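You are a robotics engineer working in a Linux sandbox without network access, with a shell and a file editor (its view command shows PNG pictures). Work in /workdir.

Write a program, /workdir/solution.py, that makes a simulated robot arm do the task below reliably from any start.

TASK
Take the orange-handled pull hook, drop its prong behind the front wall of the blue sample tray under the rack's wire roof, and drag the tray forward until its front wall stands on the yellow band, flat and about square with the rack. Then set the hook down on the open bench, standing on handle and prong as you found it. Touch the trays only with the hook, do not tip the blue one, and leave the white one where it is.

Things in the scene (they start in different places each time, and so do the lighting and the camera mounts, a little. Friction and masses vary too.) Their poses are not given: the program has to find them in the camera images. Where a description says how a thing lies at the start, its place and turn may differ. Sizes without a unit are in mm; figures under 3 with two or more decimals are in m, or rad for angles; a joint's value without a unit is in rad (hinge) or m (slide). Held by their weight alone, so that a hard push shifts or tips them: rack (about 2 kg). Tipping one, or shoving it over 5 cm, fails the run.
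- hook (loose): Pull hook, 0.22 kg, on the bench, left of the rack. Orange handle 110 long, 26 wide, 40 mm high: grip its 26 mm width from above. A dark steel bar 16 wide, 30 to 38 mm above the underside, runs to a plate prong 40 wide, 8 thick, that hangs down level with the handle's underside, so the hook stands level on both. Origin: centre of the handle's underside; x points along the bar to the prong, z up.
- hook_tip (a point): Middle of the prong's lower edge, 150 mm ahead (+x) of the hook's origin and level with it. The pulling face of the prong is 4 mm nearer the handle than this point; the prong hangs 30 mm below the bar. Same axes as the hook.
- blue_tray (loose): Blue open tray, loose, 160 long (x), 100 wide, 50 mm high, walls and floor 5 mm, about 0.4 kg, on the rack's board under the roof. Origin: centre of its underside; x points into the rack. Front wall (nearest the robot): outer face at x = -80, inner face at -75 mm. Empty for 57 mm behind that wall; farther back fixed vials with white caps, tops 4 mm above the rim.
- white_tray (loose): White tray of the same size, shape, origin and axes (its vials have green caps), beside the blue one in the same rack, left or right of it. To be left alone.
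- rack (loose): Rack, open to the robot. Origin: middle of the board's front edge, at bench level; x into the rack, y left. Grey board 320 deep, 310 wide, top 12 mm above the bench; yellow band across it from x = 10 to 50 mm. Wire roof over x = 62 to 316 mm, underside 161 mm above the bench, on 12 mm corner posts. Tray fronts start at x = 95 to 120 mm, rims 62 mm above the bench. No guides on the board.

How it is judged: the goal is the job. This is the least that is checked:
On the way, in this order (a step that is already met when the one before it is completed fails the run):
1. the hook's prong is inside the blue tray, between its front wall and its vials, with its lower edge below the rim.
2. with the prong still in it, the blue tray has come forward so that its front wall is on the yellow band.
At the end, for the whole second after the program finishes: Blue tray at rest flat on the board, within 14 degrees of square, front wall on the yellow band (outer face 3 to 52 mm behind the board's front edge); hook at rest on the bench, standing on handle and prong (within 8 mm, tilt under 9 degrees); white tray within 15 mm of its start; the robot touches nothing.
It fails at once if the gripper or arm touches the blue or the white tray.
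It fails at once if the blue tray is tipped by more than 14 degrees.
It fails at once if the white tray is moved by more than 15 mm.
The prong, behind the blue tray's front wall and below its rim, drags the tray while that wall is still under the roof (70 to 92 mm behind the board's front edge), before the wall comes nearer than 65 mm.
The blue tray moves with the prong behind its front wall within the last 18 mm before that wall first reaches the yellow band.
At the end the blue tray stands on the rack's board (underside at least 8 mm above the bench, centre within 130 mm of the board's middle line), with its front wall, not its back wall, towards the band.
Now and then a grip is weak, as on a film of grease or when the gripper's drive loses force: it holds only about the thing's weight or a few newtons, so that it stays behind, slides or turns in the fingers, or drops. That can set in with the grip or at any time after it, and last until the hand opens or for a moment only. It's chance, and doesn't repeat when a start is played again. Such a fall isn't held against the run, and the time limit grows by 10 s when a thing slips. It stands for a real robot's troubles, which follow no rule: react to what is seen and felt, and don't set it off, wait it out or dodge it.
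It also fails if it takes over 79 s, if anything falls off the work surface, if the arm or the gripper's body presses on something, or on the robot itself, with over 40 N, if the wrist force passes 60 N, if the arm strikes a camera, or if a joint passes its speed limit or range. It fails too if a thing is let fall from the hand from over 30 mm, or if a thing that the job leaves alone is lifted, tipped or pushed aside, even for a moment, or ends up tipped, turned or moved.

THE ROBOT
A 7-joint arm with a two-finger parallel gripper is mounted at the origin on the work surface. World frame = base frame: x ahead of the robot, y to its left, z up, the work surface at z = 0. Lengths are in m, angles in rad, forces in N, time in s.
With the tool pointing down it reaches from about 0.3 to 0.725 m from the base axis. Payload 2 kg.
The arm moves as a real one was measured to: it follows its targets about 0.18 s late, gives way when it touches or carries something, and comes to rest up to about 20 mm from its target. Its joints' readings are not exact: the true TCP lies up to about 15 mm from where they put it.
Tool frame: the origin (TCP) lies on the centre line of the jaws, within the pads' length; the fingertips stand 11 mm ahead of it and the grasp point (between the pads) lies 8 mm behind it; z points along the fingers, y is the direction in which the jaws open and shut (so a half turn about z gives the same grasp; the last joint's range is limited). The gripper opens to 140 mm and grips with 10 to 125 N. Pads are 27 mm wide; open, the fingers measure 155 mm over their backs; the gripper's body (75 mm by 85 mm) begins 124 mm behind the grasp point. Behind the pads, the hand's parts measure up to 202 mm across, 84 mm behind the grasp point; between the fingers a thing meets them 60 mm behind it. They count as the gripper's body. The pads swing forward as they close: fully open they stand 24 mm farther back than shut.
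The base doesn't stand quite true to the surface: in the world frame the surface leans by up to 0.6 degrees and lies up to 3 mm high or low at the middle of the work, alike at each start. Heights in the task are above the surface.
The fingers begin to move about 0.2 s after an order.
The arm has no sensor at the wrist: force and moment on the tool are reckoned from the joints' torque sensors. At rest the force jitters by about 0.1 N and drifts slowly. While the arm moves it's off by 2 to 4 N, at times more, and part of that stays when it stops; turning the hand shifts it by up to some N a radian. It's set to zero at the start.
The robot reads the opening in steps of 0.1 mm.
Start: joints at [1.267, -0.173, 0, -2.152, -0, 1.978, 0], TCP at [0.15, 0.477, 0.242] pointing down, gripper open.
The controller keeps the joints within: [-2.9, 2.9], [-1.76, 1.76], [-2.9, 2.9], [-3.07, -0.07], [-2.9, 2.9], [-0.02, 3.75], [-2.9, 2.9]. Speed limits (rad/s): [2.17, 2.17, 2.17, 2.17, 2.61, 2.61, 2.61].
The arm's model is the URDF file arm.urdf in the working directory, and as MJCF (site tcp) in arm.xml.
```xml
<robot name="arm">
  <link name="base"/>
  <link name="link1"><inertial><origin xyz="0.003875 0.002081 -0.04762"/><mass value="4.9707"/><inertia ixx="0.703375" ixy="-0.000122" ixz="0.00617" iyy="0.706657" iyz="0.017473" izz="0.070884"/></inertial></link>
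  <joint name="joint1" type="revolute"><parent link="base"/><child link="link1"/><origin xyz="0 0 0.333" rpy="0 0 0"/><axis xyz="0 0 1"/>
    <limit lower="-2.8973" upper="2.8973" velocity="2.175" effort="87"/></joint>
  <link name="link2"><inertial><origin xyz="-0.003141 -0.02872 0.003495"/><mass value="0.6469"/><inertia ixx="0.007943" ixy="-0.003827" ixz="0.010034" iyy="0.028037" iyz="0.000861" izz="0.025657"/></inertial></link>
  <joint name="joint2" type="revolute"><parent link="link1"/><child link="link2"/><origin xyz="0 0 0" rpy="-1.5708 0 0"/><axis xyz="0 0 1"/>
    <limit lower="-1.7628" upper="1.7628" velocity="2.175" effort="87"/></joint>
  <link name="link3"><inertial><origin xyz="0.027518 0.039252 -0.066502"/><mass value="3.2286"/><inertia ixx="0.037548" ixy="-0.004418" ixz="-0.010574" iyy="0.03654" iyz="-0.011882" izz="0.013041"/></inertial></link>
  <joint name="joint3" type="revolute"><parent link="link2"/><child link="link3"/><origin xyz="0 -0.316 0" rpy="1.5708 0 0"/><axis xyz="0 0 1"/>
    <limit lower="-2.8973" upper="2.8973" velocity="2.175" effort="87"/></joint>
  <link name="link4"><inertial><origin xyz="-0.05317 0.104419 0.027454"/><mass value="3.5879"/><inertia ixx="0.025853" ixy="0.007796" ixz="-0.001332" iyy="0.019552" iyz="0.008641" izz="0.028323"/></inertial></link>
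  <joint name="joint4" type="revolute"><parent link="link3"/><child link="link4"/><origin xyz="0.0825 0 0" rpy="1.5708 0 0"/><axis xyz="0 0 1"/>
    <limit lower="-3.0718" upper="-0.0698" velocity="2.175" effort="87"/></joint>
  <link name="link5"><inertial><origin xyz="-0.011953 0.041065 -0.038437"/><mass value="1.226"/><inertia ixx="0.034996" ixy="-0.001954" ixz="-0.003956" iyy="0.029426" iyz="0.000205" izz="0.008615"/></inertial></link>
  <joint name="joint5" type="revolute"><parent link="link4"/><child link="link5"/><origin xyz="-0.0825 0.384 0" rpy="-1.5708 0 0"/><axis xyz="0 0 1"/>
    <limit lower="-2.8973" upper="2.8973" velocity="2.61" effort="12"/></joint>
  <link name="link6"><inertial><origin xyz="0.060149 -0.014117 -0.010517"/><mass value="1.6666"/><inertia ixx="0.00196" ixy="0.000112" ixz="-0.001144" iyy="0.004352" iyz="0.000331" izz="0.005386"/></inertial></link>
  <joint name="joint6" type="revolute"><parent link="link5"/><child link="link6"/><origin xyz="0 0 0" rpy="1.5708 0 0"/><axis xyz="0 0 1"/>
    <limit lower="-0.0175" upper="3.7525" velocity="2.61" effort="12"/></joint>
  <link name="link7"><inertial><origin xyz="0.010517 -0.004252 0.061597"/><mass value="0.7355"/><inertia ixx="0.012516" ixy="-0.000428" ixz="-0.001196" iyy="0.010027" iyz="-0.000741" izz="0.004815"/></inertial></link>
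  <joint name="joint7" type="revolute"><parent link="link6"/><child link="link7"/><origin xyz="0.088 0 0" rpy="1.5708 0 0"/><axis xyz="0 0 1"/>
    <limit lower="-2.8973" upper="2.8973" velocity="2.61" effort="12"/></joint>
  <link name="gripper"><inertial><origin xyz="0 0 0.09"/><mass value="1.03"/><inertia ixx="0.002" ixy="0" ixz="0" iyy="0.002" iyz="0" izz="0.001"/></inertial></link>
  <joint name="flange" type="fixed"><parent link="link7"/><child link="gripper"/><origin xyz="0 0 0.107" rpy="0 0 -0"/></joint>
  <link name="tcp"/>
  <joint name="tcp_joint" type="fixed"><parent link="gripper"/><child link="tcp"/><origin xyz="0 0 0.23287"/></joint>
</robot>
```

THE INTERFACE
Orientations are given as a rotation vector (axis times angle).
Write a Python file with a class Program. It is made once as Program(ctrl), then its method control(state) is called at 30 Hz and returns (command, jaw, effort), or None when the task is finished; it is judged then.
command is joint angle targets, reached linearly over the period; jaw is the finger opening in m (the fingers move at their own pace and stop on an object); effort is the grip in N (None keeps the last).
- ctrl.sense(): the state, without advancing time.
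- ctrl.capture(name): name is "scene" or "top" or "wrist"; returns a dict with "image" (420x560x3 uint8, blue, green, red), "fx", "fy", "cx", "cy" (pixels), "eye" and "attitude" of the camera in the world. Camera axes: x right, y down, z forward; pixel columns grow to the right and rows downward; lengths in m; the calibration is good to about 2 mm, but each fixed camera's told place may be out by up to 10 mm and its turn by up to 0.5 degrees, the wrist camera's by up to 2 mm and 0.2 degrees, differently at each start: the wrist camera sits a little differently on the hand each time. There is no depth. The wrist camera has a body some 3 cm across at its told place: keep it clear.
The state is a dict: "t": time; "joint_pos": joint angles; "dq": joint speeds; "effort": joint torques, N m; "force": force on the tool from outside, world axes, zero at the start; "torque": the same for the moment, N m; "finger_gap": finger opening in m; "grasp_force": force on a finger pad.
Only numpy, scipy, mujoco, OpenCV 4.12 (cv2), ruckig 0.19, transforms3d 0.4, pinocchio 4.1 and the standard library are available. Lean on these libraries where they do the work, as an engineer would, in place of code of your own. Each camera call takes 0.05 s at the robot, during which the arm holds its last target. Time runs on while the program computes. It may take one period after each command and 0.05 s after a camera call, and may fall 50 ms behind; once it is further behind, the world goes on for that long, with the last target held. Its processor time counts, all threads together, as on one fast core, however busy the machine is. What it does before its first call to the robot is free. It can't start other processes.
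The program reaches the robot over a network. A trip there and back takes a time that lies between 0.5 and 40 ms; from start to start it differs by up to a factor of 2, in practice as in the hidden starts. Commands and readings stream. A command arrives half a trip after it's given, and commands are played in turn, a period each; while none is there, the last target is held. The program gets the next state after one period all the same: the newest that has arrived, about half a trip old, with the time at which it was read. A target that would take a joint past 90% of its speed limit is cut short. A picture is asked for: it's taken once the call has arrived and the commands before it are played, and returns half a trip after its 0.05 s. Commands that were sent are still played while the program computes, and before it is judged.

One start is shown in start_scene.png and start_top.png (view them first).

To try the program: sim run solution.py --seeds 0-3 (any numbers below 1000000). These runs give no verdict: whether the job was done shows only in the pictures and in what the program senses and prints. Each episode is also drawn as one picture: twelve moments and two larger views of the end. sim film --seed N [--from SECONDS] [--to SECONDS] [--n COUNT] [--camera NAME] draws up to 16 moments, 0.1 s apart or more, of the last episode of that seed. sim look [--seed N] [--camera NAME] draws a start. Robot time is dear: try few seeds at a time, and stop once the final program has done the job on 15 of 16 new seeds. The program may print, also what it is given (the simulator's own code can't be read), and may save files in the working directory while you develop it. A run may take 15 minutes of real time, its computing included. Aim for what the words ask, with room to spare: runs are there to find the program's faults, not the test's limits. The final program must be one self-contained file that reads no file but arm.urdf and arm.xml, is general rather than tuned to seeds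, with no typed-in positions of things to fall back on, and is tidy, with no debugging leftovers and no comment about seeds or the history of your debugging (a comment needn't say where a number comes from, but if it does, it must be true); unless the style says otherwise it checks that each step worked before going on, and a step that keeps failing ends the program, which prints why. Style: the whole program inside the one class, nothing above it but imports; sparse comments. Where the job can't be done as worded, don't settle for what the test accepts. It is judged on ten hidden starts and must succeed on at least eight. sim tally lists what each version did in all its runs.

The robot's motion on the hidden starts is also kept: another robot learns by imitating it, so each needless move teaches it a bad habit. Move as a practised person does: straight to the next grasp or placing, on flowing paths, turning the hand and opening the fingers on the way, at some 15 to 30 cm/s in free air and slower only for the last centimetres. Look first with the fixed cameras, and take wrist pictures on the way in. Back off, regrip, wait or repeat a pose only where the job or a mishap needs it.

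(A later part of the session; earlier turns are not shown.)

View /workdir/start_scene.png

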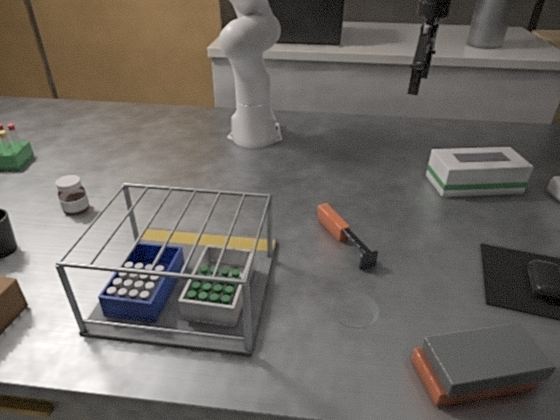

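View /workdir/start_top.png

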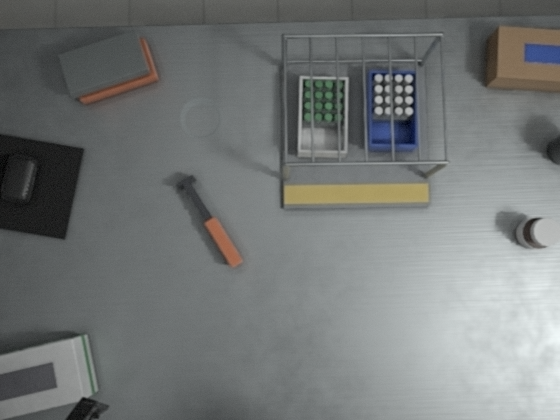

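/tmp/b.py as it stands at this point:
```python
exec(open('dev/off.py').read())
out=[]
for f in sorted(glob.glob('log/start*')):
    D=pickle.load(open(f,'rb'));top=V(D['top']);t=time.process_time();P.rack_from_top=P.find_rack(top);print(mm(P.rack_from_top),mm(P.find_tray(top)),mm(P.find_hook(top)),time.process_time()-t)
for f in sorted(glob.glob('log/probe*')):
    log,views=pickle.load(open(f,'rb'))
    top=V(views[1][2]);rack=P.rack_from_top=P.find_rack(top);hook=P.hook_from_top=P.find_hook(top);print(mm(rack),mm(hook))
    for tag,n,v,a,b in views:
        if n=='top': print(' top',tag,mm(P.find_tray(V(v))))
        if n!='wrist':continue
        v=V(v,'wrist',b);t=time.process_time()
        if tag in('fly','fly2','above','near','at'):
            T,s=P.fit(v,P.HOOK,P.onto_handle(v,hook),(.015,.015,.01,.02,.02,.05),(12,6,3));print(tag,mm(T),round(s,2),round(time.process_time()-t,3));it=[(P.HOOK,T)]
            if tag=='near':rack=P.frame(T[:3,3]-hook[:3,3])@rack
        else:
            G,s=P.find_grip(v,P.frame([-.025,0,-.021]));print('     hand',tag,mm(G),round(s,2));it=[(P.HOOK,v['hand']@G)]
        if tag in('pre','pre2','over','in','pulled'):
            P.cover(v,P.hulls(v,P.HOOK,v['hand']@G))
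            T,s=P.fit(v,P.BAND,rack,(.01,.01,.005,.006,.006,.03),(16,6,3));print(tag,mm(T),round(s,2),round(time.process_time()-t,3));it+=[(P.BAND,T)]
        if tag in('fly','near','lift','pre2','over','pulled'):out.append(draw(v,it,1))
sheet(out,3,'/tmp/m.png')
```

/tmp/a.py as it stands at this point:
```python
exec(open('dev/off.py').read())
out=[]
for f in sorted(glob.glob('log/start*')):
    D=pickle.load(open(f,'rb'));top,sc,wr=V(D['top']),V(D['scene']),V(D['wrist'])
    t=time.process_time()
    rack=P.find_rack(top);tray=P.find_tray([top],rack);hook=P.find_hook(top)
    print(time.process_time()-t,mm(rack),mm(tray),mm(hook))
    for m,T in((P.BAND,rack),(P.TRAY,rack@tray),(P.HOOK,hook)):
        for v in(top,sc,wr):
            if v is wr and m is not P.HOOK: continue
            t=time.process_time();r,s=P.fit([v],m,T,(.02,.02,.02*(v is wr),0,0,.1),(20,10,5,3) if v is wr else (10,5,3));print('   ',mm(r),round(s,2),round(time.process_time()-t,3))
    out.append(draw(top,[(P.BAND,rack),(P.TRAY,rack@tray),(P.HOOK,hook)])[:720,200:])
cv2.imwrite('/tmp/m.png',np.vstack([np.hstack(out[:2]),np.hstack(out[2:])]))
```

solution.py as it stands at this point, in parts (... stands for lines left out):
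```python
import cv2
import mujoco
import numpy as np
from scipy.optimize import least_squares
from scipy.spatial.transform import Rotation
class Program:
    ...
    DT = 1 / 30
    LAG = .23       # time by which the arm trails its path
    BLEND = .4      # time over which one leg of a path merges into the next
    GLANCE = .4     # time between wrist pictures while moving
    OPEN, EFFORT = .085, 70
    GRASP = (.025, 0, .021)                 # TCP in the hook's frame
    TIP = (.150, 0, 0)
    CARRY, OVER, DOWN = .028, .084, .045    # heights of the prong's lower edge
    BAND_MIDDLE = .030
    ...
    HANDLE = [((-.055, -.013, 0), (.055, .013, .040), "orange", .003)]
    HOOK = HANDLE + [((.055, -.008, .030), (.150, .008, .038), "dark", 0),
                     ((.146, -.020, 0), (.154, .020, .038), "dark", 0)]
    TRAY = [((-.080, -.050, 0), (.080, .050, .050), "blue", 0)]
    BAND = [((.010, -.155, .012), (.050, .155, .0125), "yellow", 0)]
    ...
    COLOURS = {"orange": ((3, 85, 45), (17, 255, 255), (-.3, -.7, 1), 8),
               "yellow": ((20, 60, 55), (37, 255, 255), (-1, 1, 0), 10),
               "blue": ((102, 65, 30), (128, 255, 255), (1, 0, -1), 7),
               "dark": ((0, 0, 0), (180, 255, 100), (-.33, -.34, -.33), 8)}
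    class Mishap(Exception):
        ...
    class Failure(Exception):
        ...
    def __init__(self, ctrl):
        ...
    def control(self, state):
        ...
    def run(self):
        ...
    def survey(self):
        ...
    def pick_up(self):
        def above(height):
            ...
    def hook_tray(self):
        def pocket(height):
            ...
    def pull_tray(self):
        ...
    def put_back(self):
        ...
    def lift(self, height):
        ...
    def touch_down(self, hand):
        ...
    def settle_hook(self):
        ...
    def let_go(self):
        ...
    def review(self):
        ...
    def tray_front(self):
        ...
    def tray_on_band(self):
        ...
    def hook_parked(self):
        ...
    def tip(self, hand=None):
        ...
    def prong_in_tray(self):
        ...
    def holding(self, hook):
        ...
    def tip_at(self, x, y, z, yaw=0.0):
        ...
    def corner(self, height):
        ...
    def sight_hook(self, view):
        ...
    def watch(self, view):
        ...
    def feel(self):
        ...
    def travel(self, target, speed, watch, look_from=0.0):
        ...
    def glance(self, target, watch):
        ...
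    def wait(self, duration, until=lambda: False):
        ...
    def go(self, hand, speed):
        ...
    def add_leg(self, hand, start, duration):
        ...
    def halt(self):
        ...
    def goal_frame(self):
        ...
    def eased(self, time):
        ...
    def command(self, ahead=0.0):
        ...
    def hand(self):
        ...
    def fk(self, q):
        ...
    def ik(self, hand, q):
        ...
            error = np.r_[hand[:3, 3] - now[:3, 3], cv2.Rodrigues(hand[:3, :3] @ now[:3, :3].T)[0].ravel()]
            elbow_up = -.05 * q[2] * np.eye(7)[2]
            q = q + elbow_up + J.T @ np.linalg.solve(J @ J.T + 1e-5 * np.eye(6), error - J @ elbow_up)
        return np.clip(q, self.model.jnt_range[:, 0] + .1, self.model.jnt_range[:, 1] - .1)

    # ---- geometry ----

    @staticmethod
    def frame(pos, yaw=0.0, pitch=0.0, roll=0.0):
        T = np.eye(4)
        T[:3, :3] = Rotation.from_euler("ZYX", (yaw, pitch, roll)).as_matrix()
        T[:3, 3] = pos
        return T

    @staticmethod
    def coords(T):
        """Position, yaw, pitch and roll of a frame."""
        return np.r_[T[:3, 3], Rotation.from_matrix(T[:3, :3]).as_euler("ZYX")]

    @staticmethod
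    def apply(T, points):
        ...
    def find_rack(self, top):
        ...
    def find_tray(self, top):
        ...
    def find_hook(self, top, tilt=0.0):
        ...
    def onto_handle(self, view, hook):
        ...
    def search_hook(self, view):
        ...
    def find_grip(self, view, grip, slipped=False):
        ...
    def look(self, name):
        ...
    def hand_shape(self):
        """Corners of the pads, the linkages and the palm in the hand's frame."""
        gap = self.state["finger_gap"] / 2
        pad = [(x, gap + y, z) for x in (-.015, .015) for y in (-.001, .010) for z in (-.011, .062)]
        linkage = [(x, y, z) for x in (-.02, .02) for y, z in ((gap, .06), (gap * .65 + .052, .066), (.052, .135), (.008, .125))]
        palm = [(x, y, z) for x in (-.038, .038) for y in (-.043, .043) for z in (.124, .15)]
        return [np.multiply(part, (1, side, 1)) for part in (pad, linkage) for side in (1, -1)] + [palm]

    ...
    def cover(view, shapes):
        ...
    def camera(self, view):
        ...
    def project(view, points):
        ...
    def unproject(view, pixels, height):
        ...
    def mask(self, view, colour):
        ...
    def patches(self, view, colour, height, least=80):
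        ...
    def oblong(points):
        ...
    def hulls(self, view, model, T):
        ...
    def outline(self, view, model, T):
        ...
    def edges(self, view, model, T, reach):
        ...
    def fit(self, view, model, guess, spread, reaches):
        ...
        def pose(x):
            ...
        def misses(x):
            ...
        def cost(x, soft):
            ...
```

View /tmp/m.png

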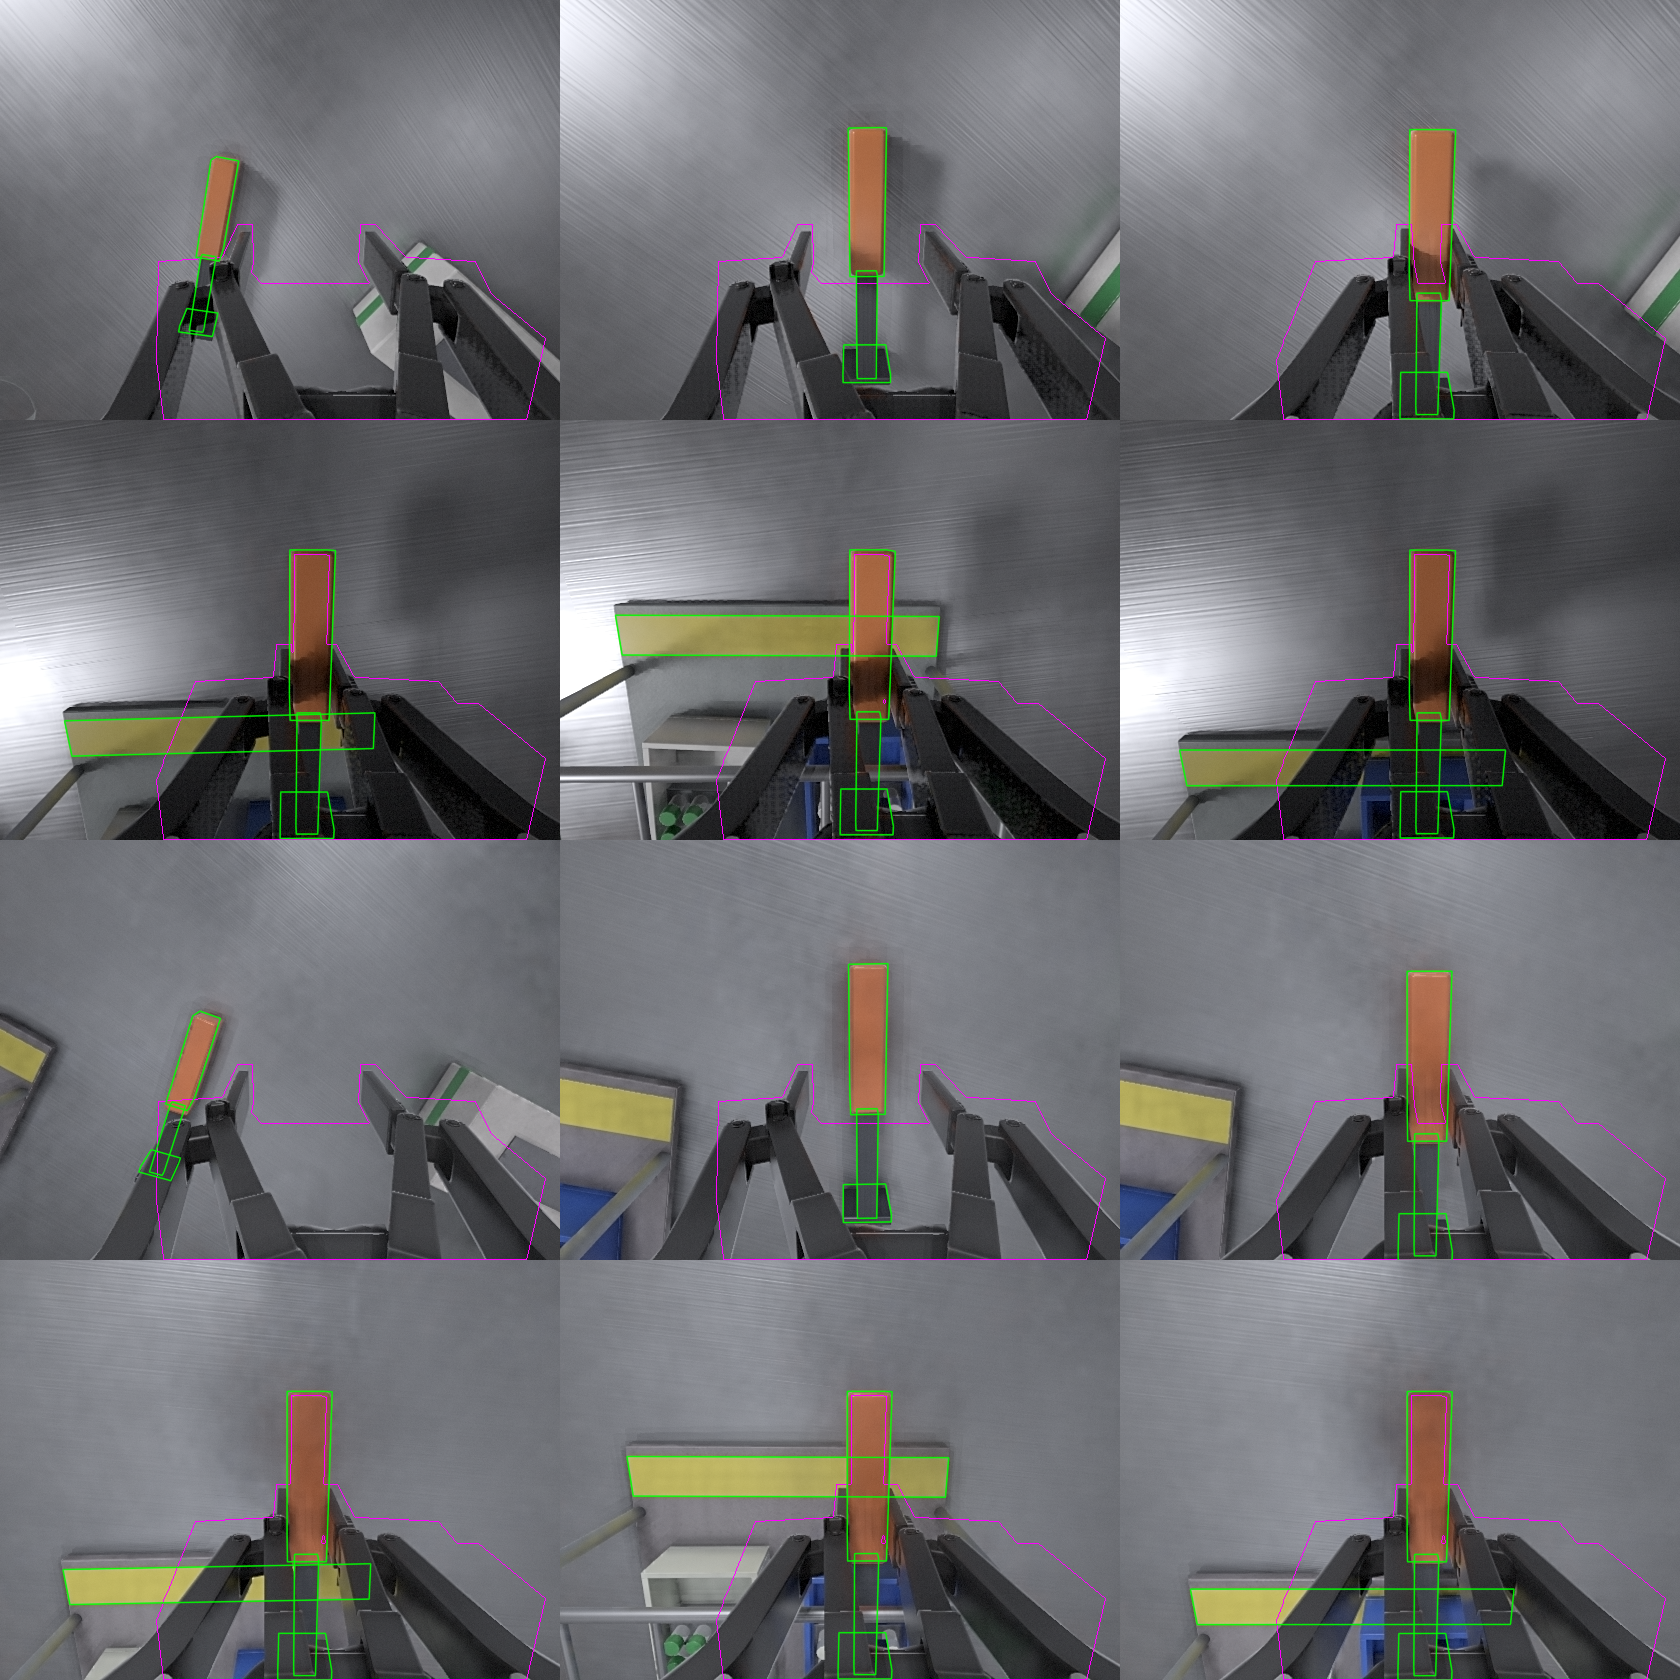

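```bash
cd /workdir; cat > /tmp/c.py <<'E'
exec(open('dev/off.py').read())
v={'pose':P.mount,'f':np.array([322.9]*2),'c':np.array([284.7,208.3])}
def at(px,x):
    r=P.mount[:3,:3]@np.r_[(np.array(px)-v['c'])/v['f'],1];return np.round((P.mount[:3,3]+r*(x-P.mount[0,3])/r[0])*1000)
for g,pts in((80,[(250,232),(242,232),(212,265),(235,265),(172,285),(105,418),(278,357),(305,395),(395,395),(398,352),(402,280),(465,283),(558,362),(366,232)]),(24,[(281,230),(270,260),(230,280),(180,360),(115,418),(293,260),(315,390),(370,390),(345,275),(405,280),(470,340),(558,400)])):
    for p in pts: print(g,p,at(p,-.0135),at(p,-.02))
E
python /tmp/c.py
```

```text
80 (250, 232) [-13. -39.   3.] [-20. -37.  22.]
80 (242, 232) [-13. -45.   3.] [-20. -42.  22.]
80 (212, 265) [-13. -54.  57.] [-20. -50.  71.]
80 (235, 265) [-13. -42.  57.] [-20. -39.  71.]
80 (172, 285) [-13. -67.  79.] [-20. -62.  91.]
80 (105, 418) [-13. -61. 148.] [-20. -56. 154.]
80 (278, 357) [-13. -18. 126.] [-20. -18. 134.]
80 (305, 395) [-13. -10. 141.] [-20. -11. 147.]
80 (395, 395) [-13.  14. 141.] [-20.  12. 147.]
80 (398, 352) [-13.  21. 124.] [-20.  18. 132.]
80 (402, 280) [-13.  40.  74.] [-20.  35.  87.]
80 (465, 283) [-13.  68.  77.] [-20.  60.  89.]
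80 (558, 362) [-13.  69. 128.] [-20.  61. 136.]
80 (366, 232) [-13.  40.   3.] [-20.  35.  22.]
24 (281, 230) [-13. -18.  -1.] [-20. -18.  19.]
24 (270, 260) [-13. -24.  50.] [-20. -23.  65.]
24 (230, 280) [-13. -41.  74.] [-20. -39.  86.]
24 (180, 360) [-13. -48. 127.] [-20. -45. 135.]
24 (115, 418) [-13. -58. 148.] [-20. -54. 154.]
24 (293, 260) [-13. -11.  50.] [-20. -12.  65.]
24 (315, 390) [-13.  -7. 139.] [-20.  -8. 146.]
24 (370, 390) [-13.   8. 139.] [-20.   6. 146.]
24 (345, 275) [-13.  14.  69.] [-20.  11.  82.]
24 (405, 280) [-13.  41.  74.] [-20.  36.  87.]
24 (470, 340) [-13.  48. 118.] [-20.  42. 126.]
24 (558, 400) [-13.  57. 142.] [-20.  51. 149.]
```

```bash
cd /workdir; python - <<'E'
s=open('solution.py').read()
a=s.index('        pad = [(x, gap');b=s.index('    @staticmethod\n    def cover')
s=s[:a]+'''        pad = [(gap + y, z) for y in (-.001, .009) for z in (-.011, .070)]
        linkage = [(gap - .002, .050), (gap + .032, .072), (gap / 2 + .050, .130), (.060, .150), (.006, .150), (gap / 4 + .005, .122)]
        palm = [(y, z) for y in (0, .040) for z in (.137, .160)]
        return [[(x, side * y, z) for x in (-.014, .014) for y, z in part] for part in (pad, linkage, palm) for side in (1, -1)]

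'''+s[b:]
s=s.replace('"""Corners of the pads, the linkages and the palm in the hand\'s frame."""','"""Pads, linkages and palm as they hide the wrist camera\'s view, in the hand\'s frame."""')
open('solution.py','w').write(s)
E
OMP_NUM_THREADS=1 python /tmp/b.py | grep -v top
```

View /tmp/m.png

```text
[ 530.8 -121.7    0.     1.3    0.     0. ] [198.1  64.2  12.   -1.3   0.    0. ] [499.9 256.2   0.    8.5   0.    0. ] 0.024452238999999987
[519.3 -85.2   0.   -7.    0.    0. ] [192.7  76.5  12.    1.7   0.    0. ] [348.5 358.2   0.   39.5   0.    0. ] 0.02276160799999999
[464.7  23.1   0.    6.2   0.    0. ] [190.8  65.7  12.   -0.2   0.    0. ] [361.  312.5   0.   17.7   0.    0. ] 0.019961595
[557.8 -31.5   0.   -5.7   0.    0. ] [186.9  72.6  12.   -1.5   0.    0. ] [384.8 198.4   0.   24.4   0.    0. ] 0.01929629500000002
[519.4 -85.    0.   -6.9   0.    0. ] [348.5 358.2   0.   39.5   0.    0. ]
fly [359.4 358.2  -2.5  41.4  -0.1  -3.7] 0.97 0.008
fly2 [353.1 356.9   3.9  41.3  -1.6  -0.5] 0.99 0.01
above [352.7 355.9   5.1  41.4  -1.5  -0.3] 0.99 0.01
near [351.3 356.9   4.9  41.4  -1.7   0.4] 0.98 0.011
at [349.9 357.6   5.   41.7  -0.1   1. ] 0.94 0.011
     hand grip [-26.5   0.4 -16.   -0.   -0.9   0. ] 1.0
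     hand lift [-26.5   0.4 -16.1  -0.   -0.7   0. ] 1.0
     hand pre [-26.1   0.4 -16.2   0.1  -0.7  -0. ] 1.0
pre [527.3 -90.1   9.   -4.9  -0.1  -0.1] 1.0 0.009
     hand pre2 [-26.2   0.4 -16.1   0.   -0.5  -0. ] 0.98
pre2 [525.7 -91.3   9.6  -5.   -0.1  -0.1] 0.94 0.01
     hand over [-26.2   0.4 -16.4  -0.   -0.5   0. ] 0.96
over [524.6 -95.5   7.7  -5.3  -0.1  -0.1] 0.82 0.01
     hand in [-26.1   0.4 -16.5  -0.   -0.8   0. ] 1.0
in [524.  -94.9   9.4  -5.1  -0.   -0.1] 0.72 0.01
     hand pulled [-26.2   0.4 -16.4   0.   -0.3  -0. ] 1.0
pulled [525.6 -89.3  10.2  -5.   -0.1  -0.1] 0.9 0.01
[464.7  23.1   0.    6.2   0.    0. ] [361.  312.4   0.   17.8   0.    0. ]
fly [386.6 298.1   0.1  19.   -0.1  -4.6] 0.96 0.009
fly2 [381.7 298.3   3.   19.1  -1.8  -0.4] 0.97 0.009
above [381.2 297.8   3.5  19.   -1.7  -0.3] 0.96 0.01
near [378.7 297.7   4.5  19.   -1.7   0.7] 0.95 0.011
at [377.6 299.    5.   19.3  -1.5   1.9] 0.95 0.01
     hand grip [-25.3  -1.4 -16.5   0.   -1.4  -0. ] 0.98
     hand lift [-25.4  -1.4 -16.4   0.   -1.2  -0. ] 0.98
     hand pre [-25.2  -1.3 -16.6  -0.   -1.1   0. ] 0.98
pre [485.3   6.8   8.2   7.8  -0.1  -0.1] 1.0 0.009
     hand pre2 [-25.3  -1.3 -16.8   0.   -0.5  -0. ] 0.98
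pre2 [483.2   6.2   9.8   7.7  -0.1  -0.1] 1.0 0.01
     hand over [-25.3  -1.4 -16.7   0.   -0.9  -0. ] 0.98
over [483.9   0.4   6.2   7.5  -0.1  -0.1] 0.99 0.011
     hand in [-25.4  -1.4 -16.2   0.   -0.7  -0. ] 0.98
in [483.6   1.6   6.6   7.6  -0.1  -0.1] 1.0 0.01
     hand pulled [-25.3  -1.3 -16.7  -0.   -0.4   0. ] 1.0
pulled [483.1   6.5   9.    7.9  -0.1  -0.1] 0.93 0.01
```

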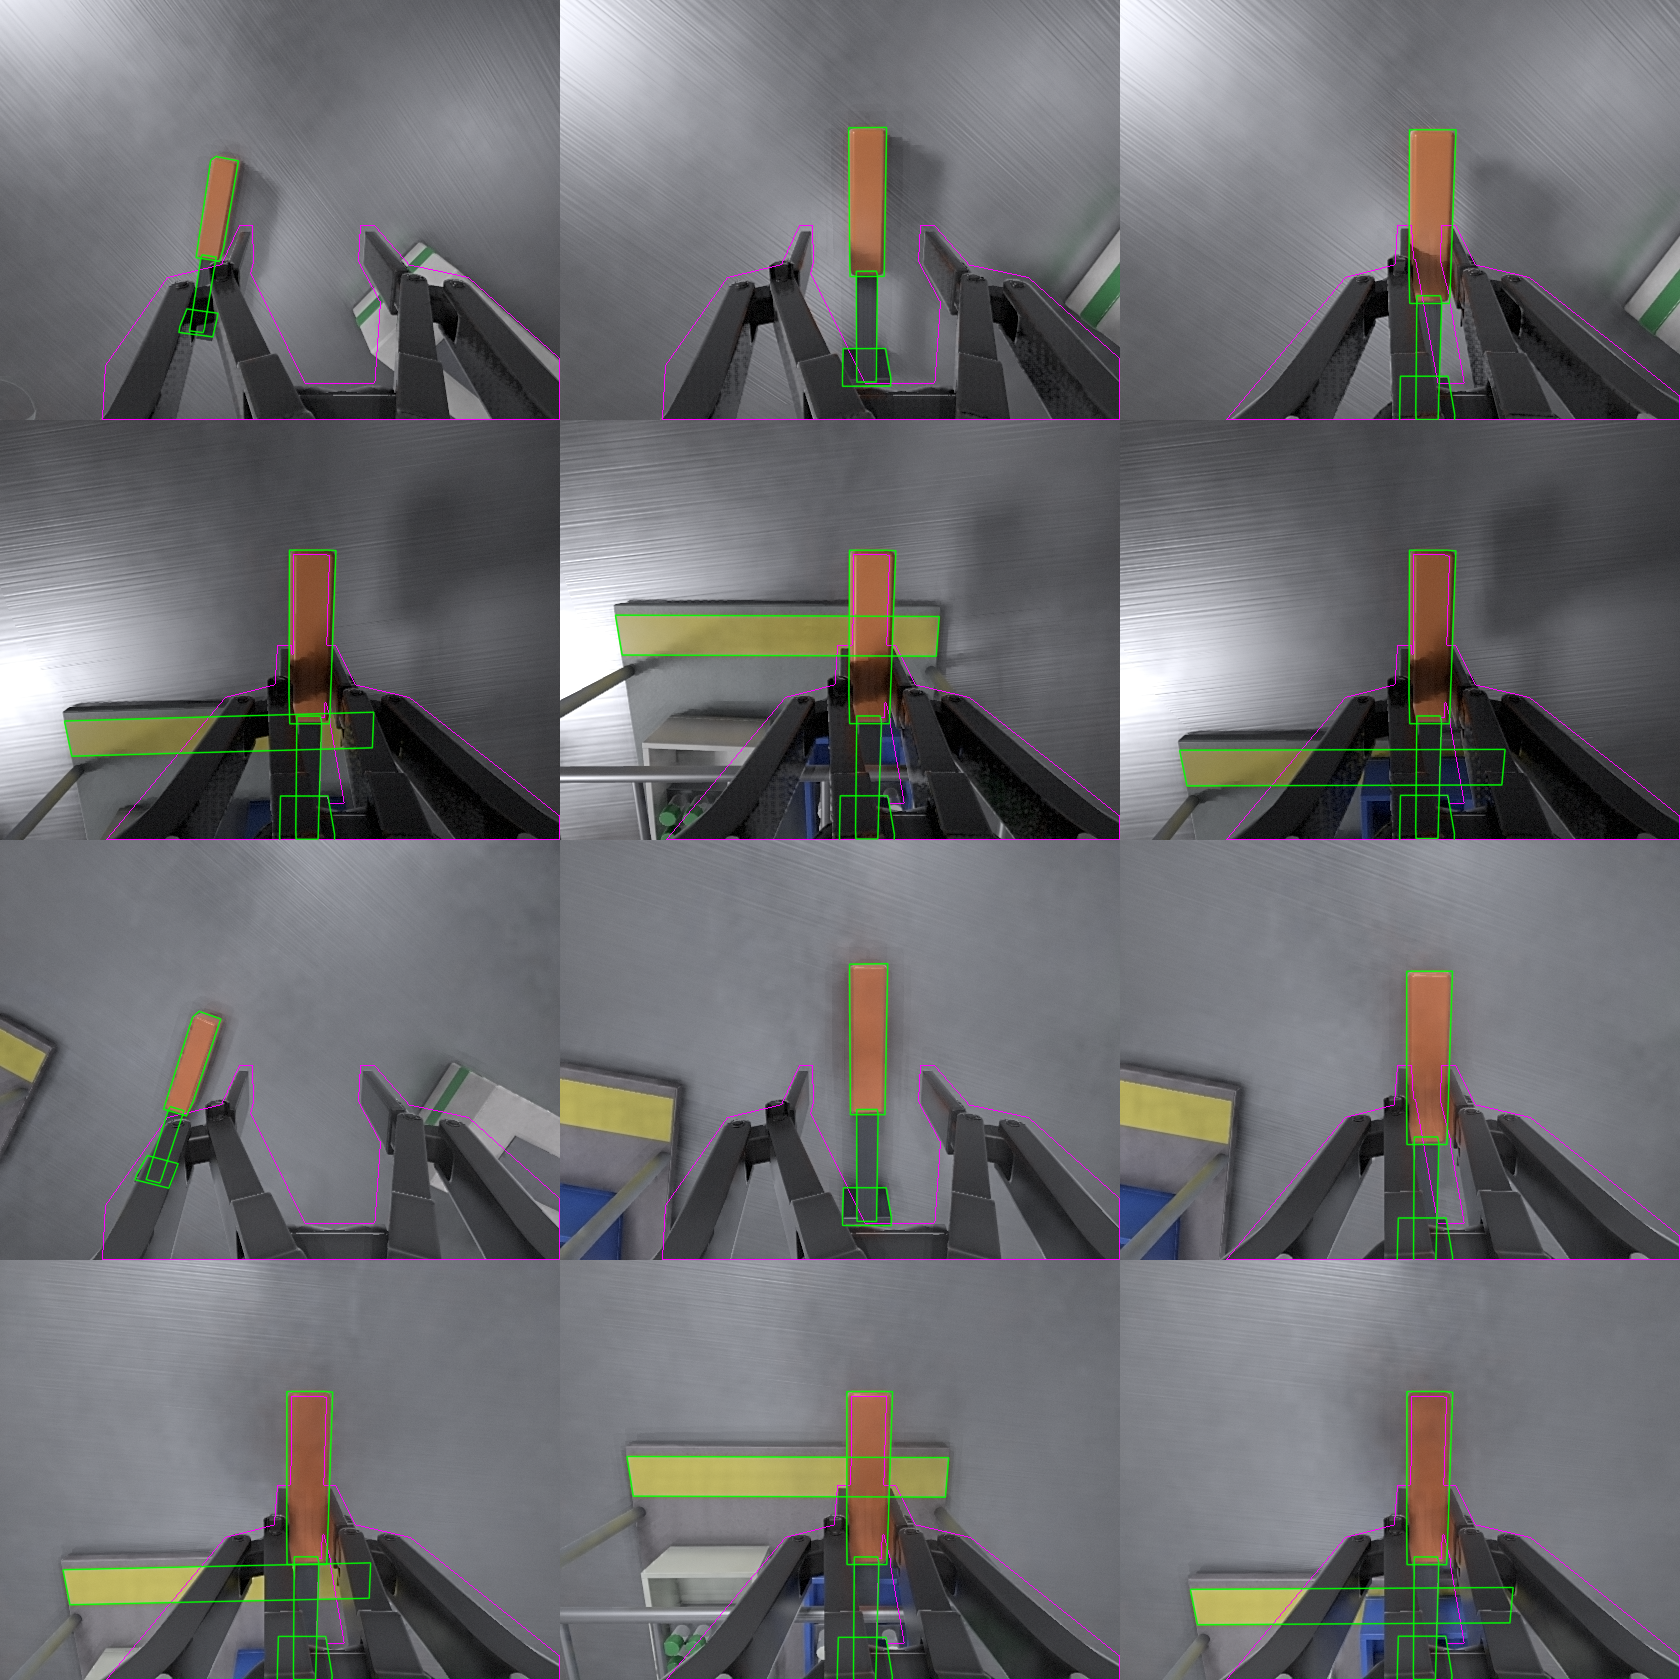

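```bash
cd /workdir; cat > dev/tail.py <<'E'


Base = Program
class Program(Base):
    def __init__(s, ctrl):
        super().__init__(ctrl); s.L=[]; s.VV=[]; s.ev=[]
    def note(s,*a): s.ev.append((round(s.state['t'],2),)+a)
    def look(s, name):
        v=super().look(name); s.VV.append((name,{k:v[k] for k in('image','fx','fy','cx','cy','eye','attitude')},s.state)); return v
    def fit(s, view, model, guess, spread, reaches):
        T,sh=super().fit(view,model,guess,spread,reaches)
        nm=[k for k in('HANDLE','HOOK','TRAY','BAND') if getattr(s,k) is model][0]
        s.note(nm,len(s.VV)-1,T,sh,view.get('hand')); return T,sh
    def control(s, state):
        try: out=s.inject(state, super().control(state))
        except Exception:
            import traceback; traceback.print_exc(); out=None
        if out is None:
            import pickle,time
            n=f'log/run_{time.time_ns()}.pkl'; print(n); pickle.dump((s.L,s.VV,s.ev),open(n,'wb'))
        else:
            g=s.script; st=[]
            while g is not None and hasattr(g,'gi_code'): st.append(g.gi_code.co_name); g=g.gi_yieldfrom
            s.L.append(dict(state,cmd=out[0],pose=s.pose,hand=s.fk(state['joint_pos']),stage='/'.join(st[1:]),tip=None if s.grip is None else s.tip(s.fk(state['joint_pos']))))
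        return out
    def inject(s,state,out): return out
E
cat > dev/show.py <<'E'
exec(open('/workdir/dev/off.py').read())
def load(f): return pickle.load(open(f,'rb'))
def table(f,step=4,a=0,b=99):
    L,VV,ev=load(f);rows=[]
    for i in range(1,len(L)-1,step):
        l=L[i];v=np.linalg.norm(L[i+1]['hand'][:3,3]-L[i-1]['hand'][:3,3])/(L[i+1]['t']-L[i-1]['t'])
        rows.append((l['t'],'%.2f %-32s %s v%3.0f tip %s F %s g %.1f %.0f'%(l['t'],l['stage'],mm(l['hand']),v*1000,None if l['tip'] is None else np.round(l['tip']*1000),np.round(l['force']),l['finger_gap']*1000,l['grasp_force'])))
    for t,nm,k,T,sh,H in ev: rows.append((t,'%.2f      >> %s #%d %s %.2f'%(t,nm,k,mm(np.linalg.inv(H)@T if nm=='HANDLE' else T),sh)))
    for t,r in sorted(rows,key=lambda r:r[0]):
        if a<=t<=b:print(r)
def speed(fs,out='/tmp/s.png'):
    ims=[]
    for f in fs:
        L,_,_=load(f);t=np.array([l['t'] for l in L]);p=np.array([l['hand'][:3,3] for l in L]);v=np.linalg.norm(np.diff(p,axis=0),axis=1)/np.maximum(np.diff(t),1e-3)
        im=np.full((260,1600,3),255,np.uint8);k=1580/t[-1]
        for y in(0,.1,.2,.3):cv2.line(im,(0,int(250-y*700)),(1600,int(250-y*700)),(210,)*3)
        for x in range(int(t[-1])+1):cv2.putText(im,str(x),(int(x*k),12),0,.4,(0,0,0))
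        cv2.polylines(im,[np.int32(np.c_[t[1:]*k,250-v*700])],False,(0,0,200),1,16);cv2.polylines(im,[np.int32(np.c_[t*k,250-p[:,2]*1000])],False,(200,0,0),1,16);ims.append(im)
    cv2.imwrite(out,np.vstack(ims))
if __name__=='__main__': table(sys.argv[1],*map(eval,sys.argv[2:]))
E
cat solution.py dev/tail.py > dev/run.py; sim run dev/run.py --seeds 2-3,5
```

```text
seed 2: ran (12.87 s)
  peaks (forces smoothed over 0.04 s; joint_speed as a share of its limit): {'wrist_N': 7.38, 'joint_speed': 0.37}
  printed:
    Done: the tray's front wall is 33 mm behind the board's edge.
    log/run_1799220420905862814.pkl
seed 3: ran (14.7 s)
  peaks (forces smoothed over 0.04 s; joint_speed as a share of its limit): {'wrist_N': 5.92, 'joint_speed': 0.42}
  printed:
    Done: the tray's front wall is 32 mm behind the board's edge.
    log/run_1799220419888499746.pkl
seed 5: ran (14.63 s)
  peaks (forces smoothed over 0.04 s; joint_speed as a share of its limit): {'wrist_N': 4.94, 'joint_speed': 0.34}
  printed:
    Done: the tray's front wall is 33 mm behind the board's edge.
    log/run_1799220419525874167.pkl
seed 2 drawn, picture: /workdir/pics/film_9_2.png
seed 3 drawn, picture: /workdir/pics/film_9_3.png
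seed 5 drawn, picture: /workdir/pics/film_9_5.png
3 run
```

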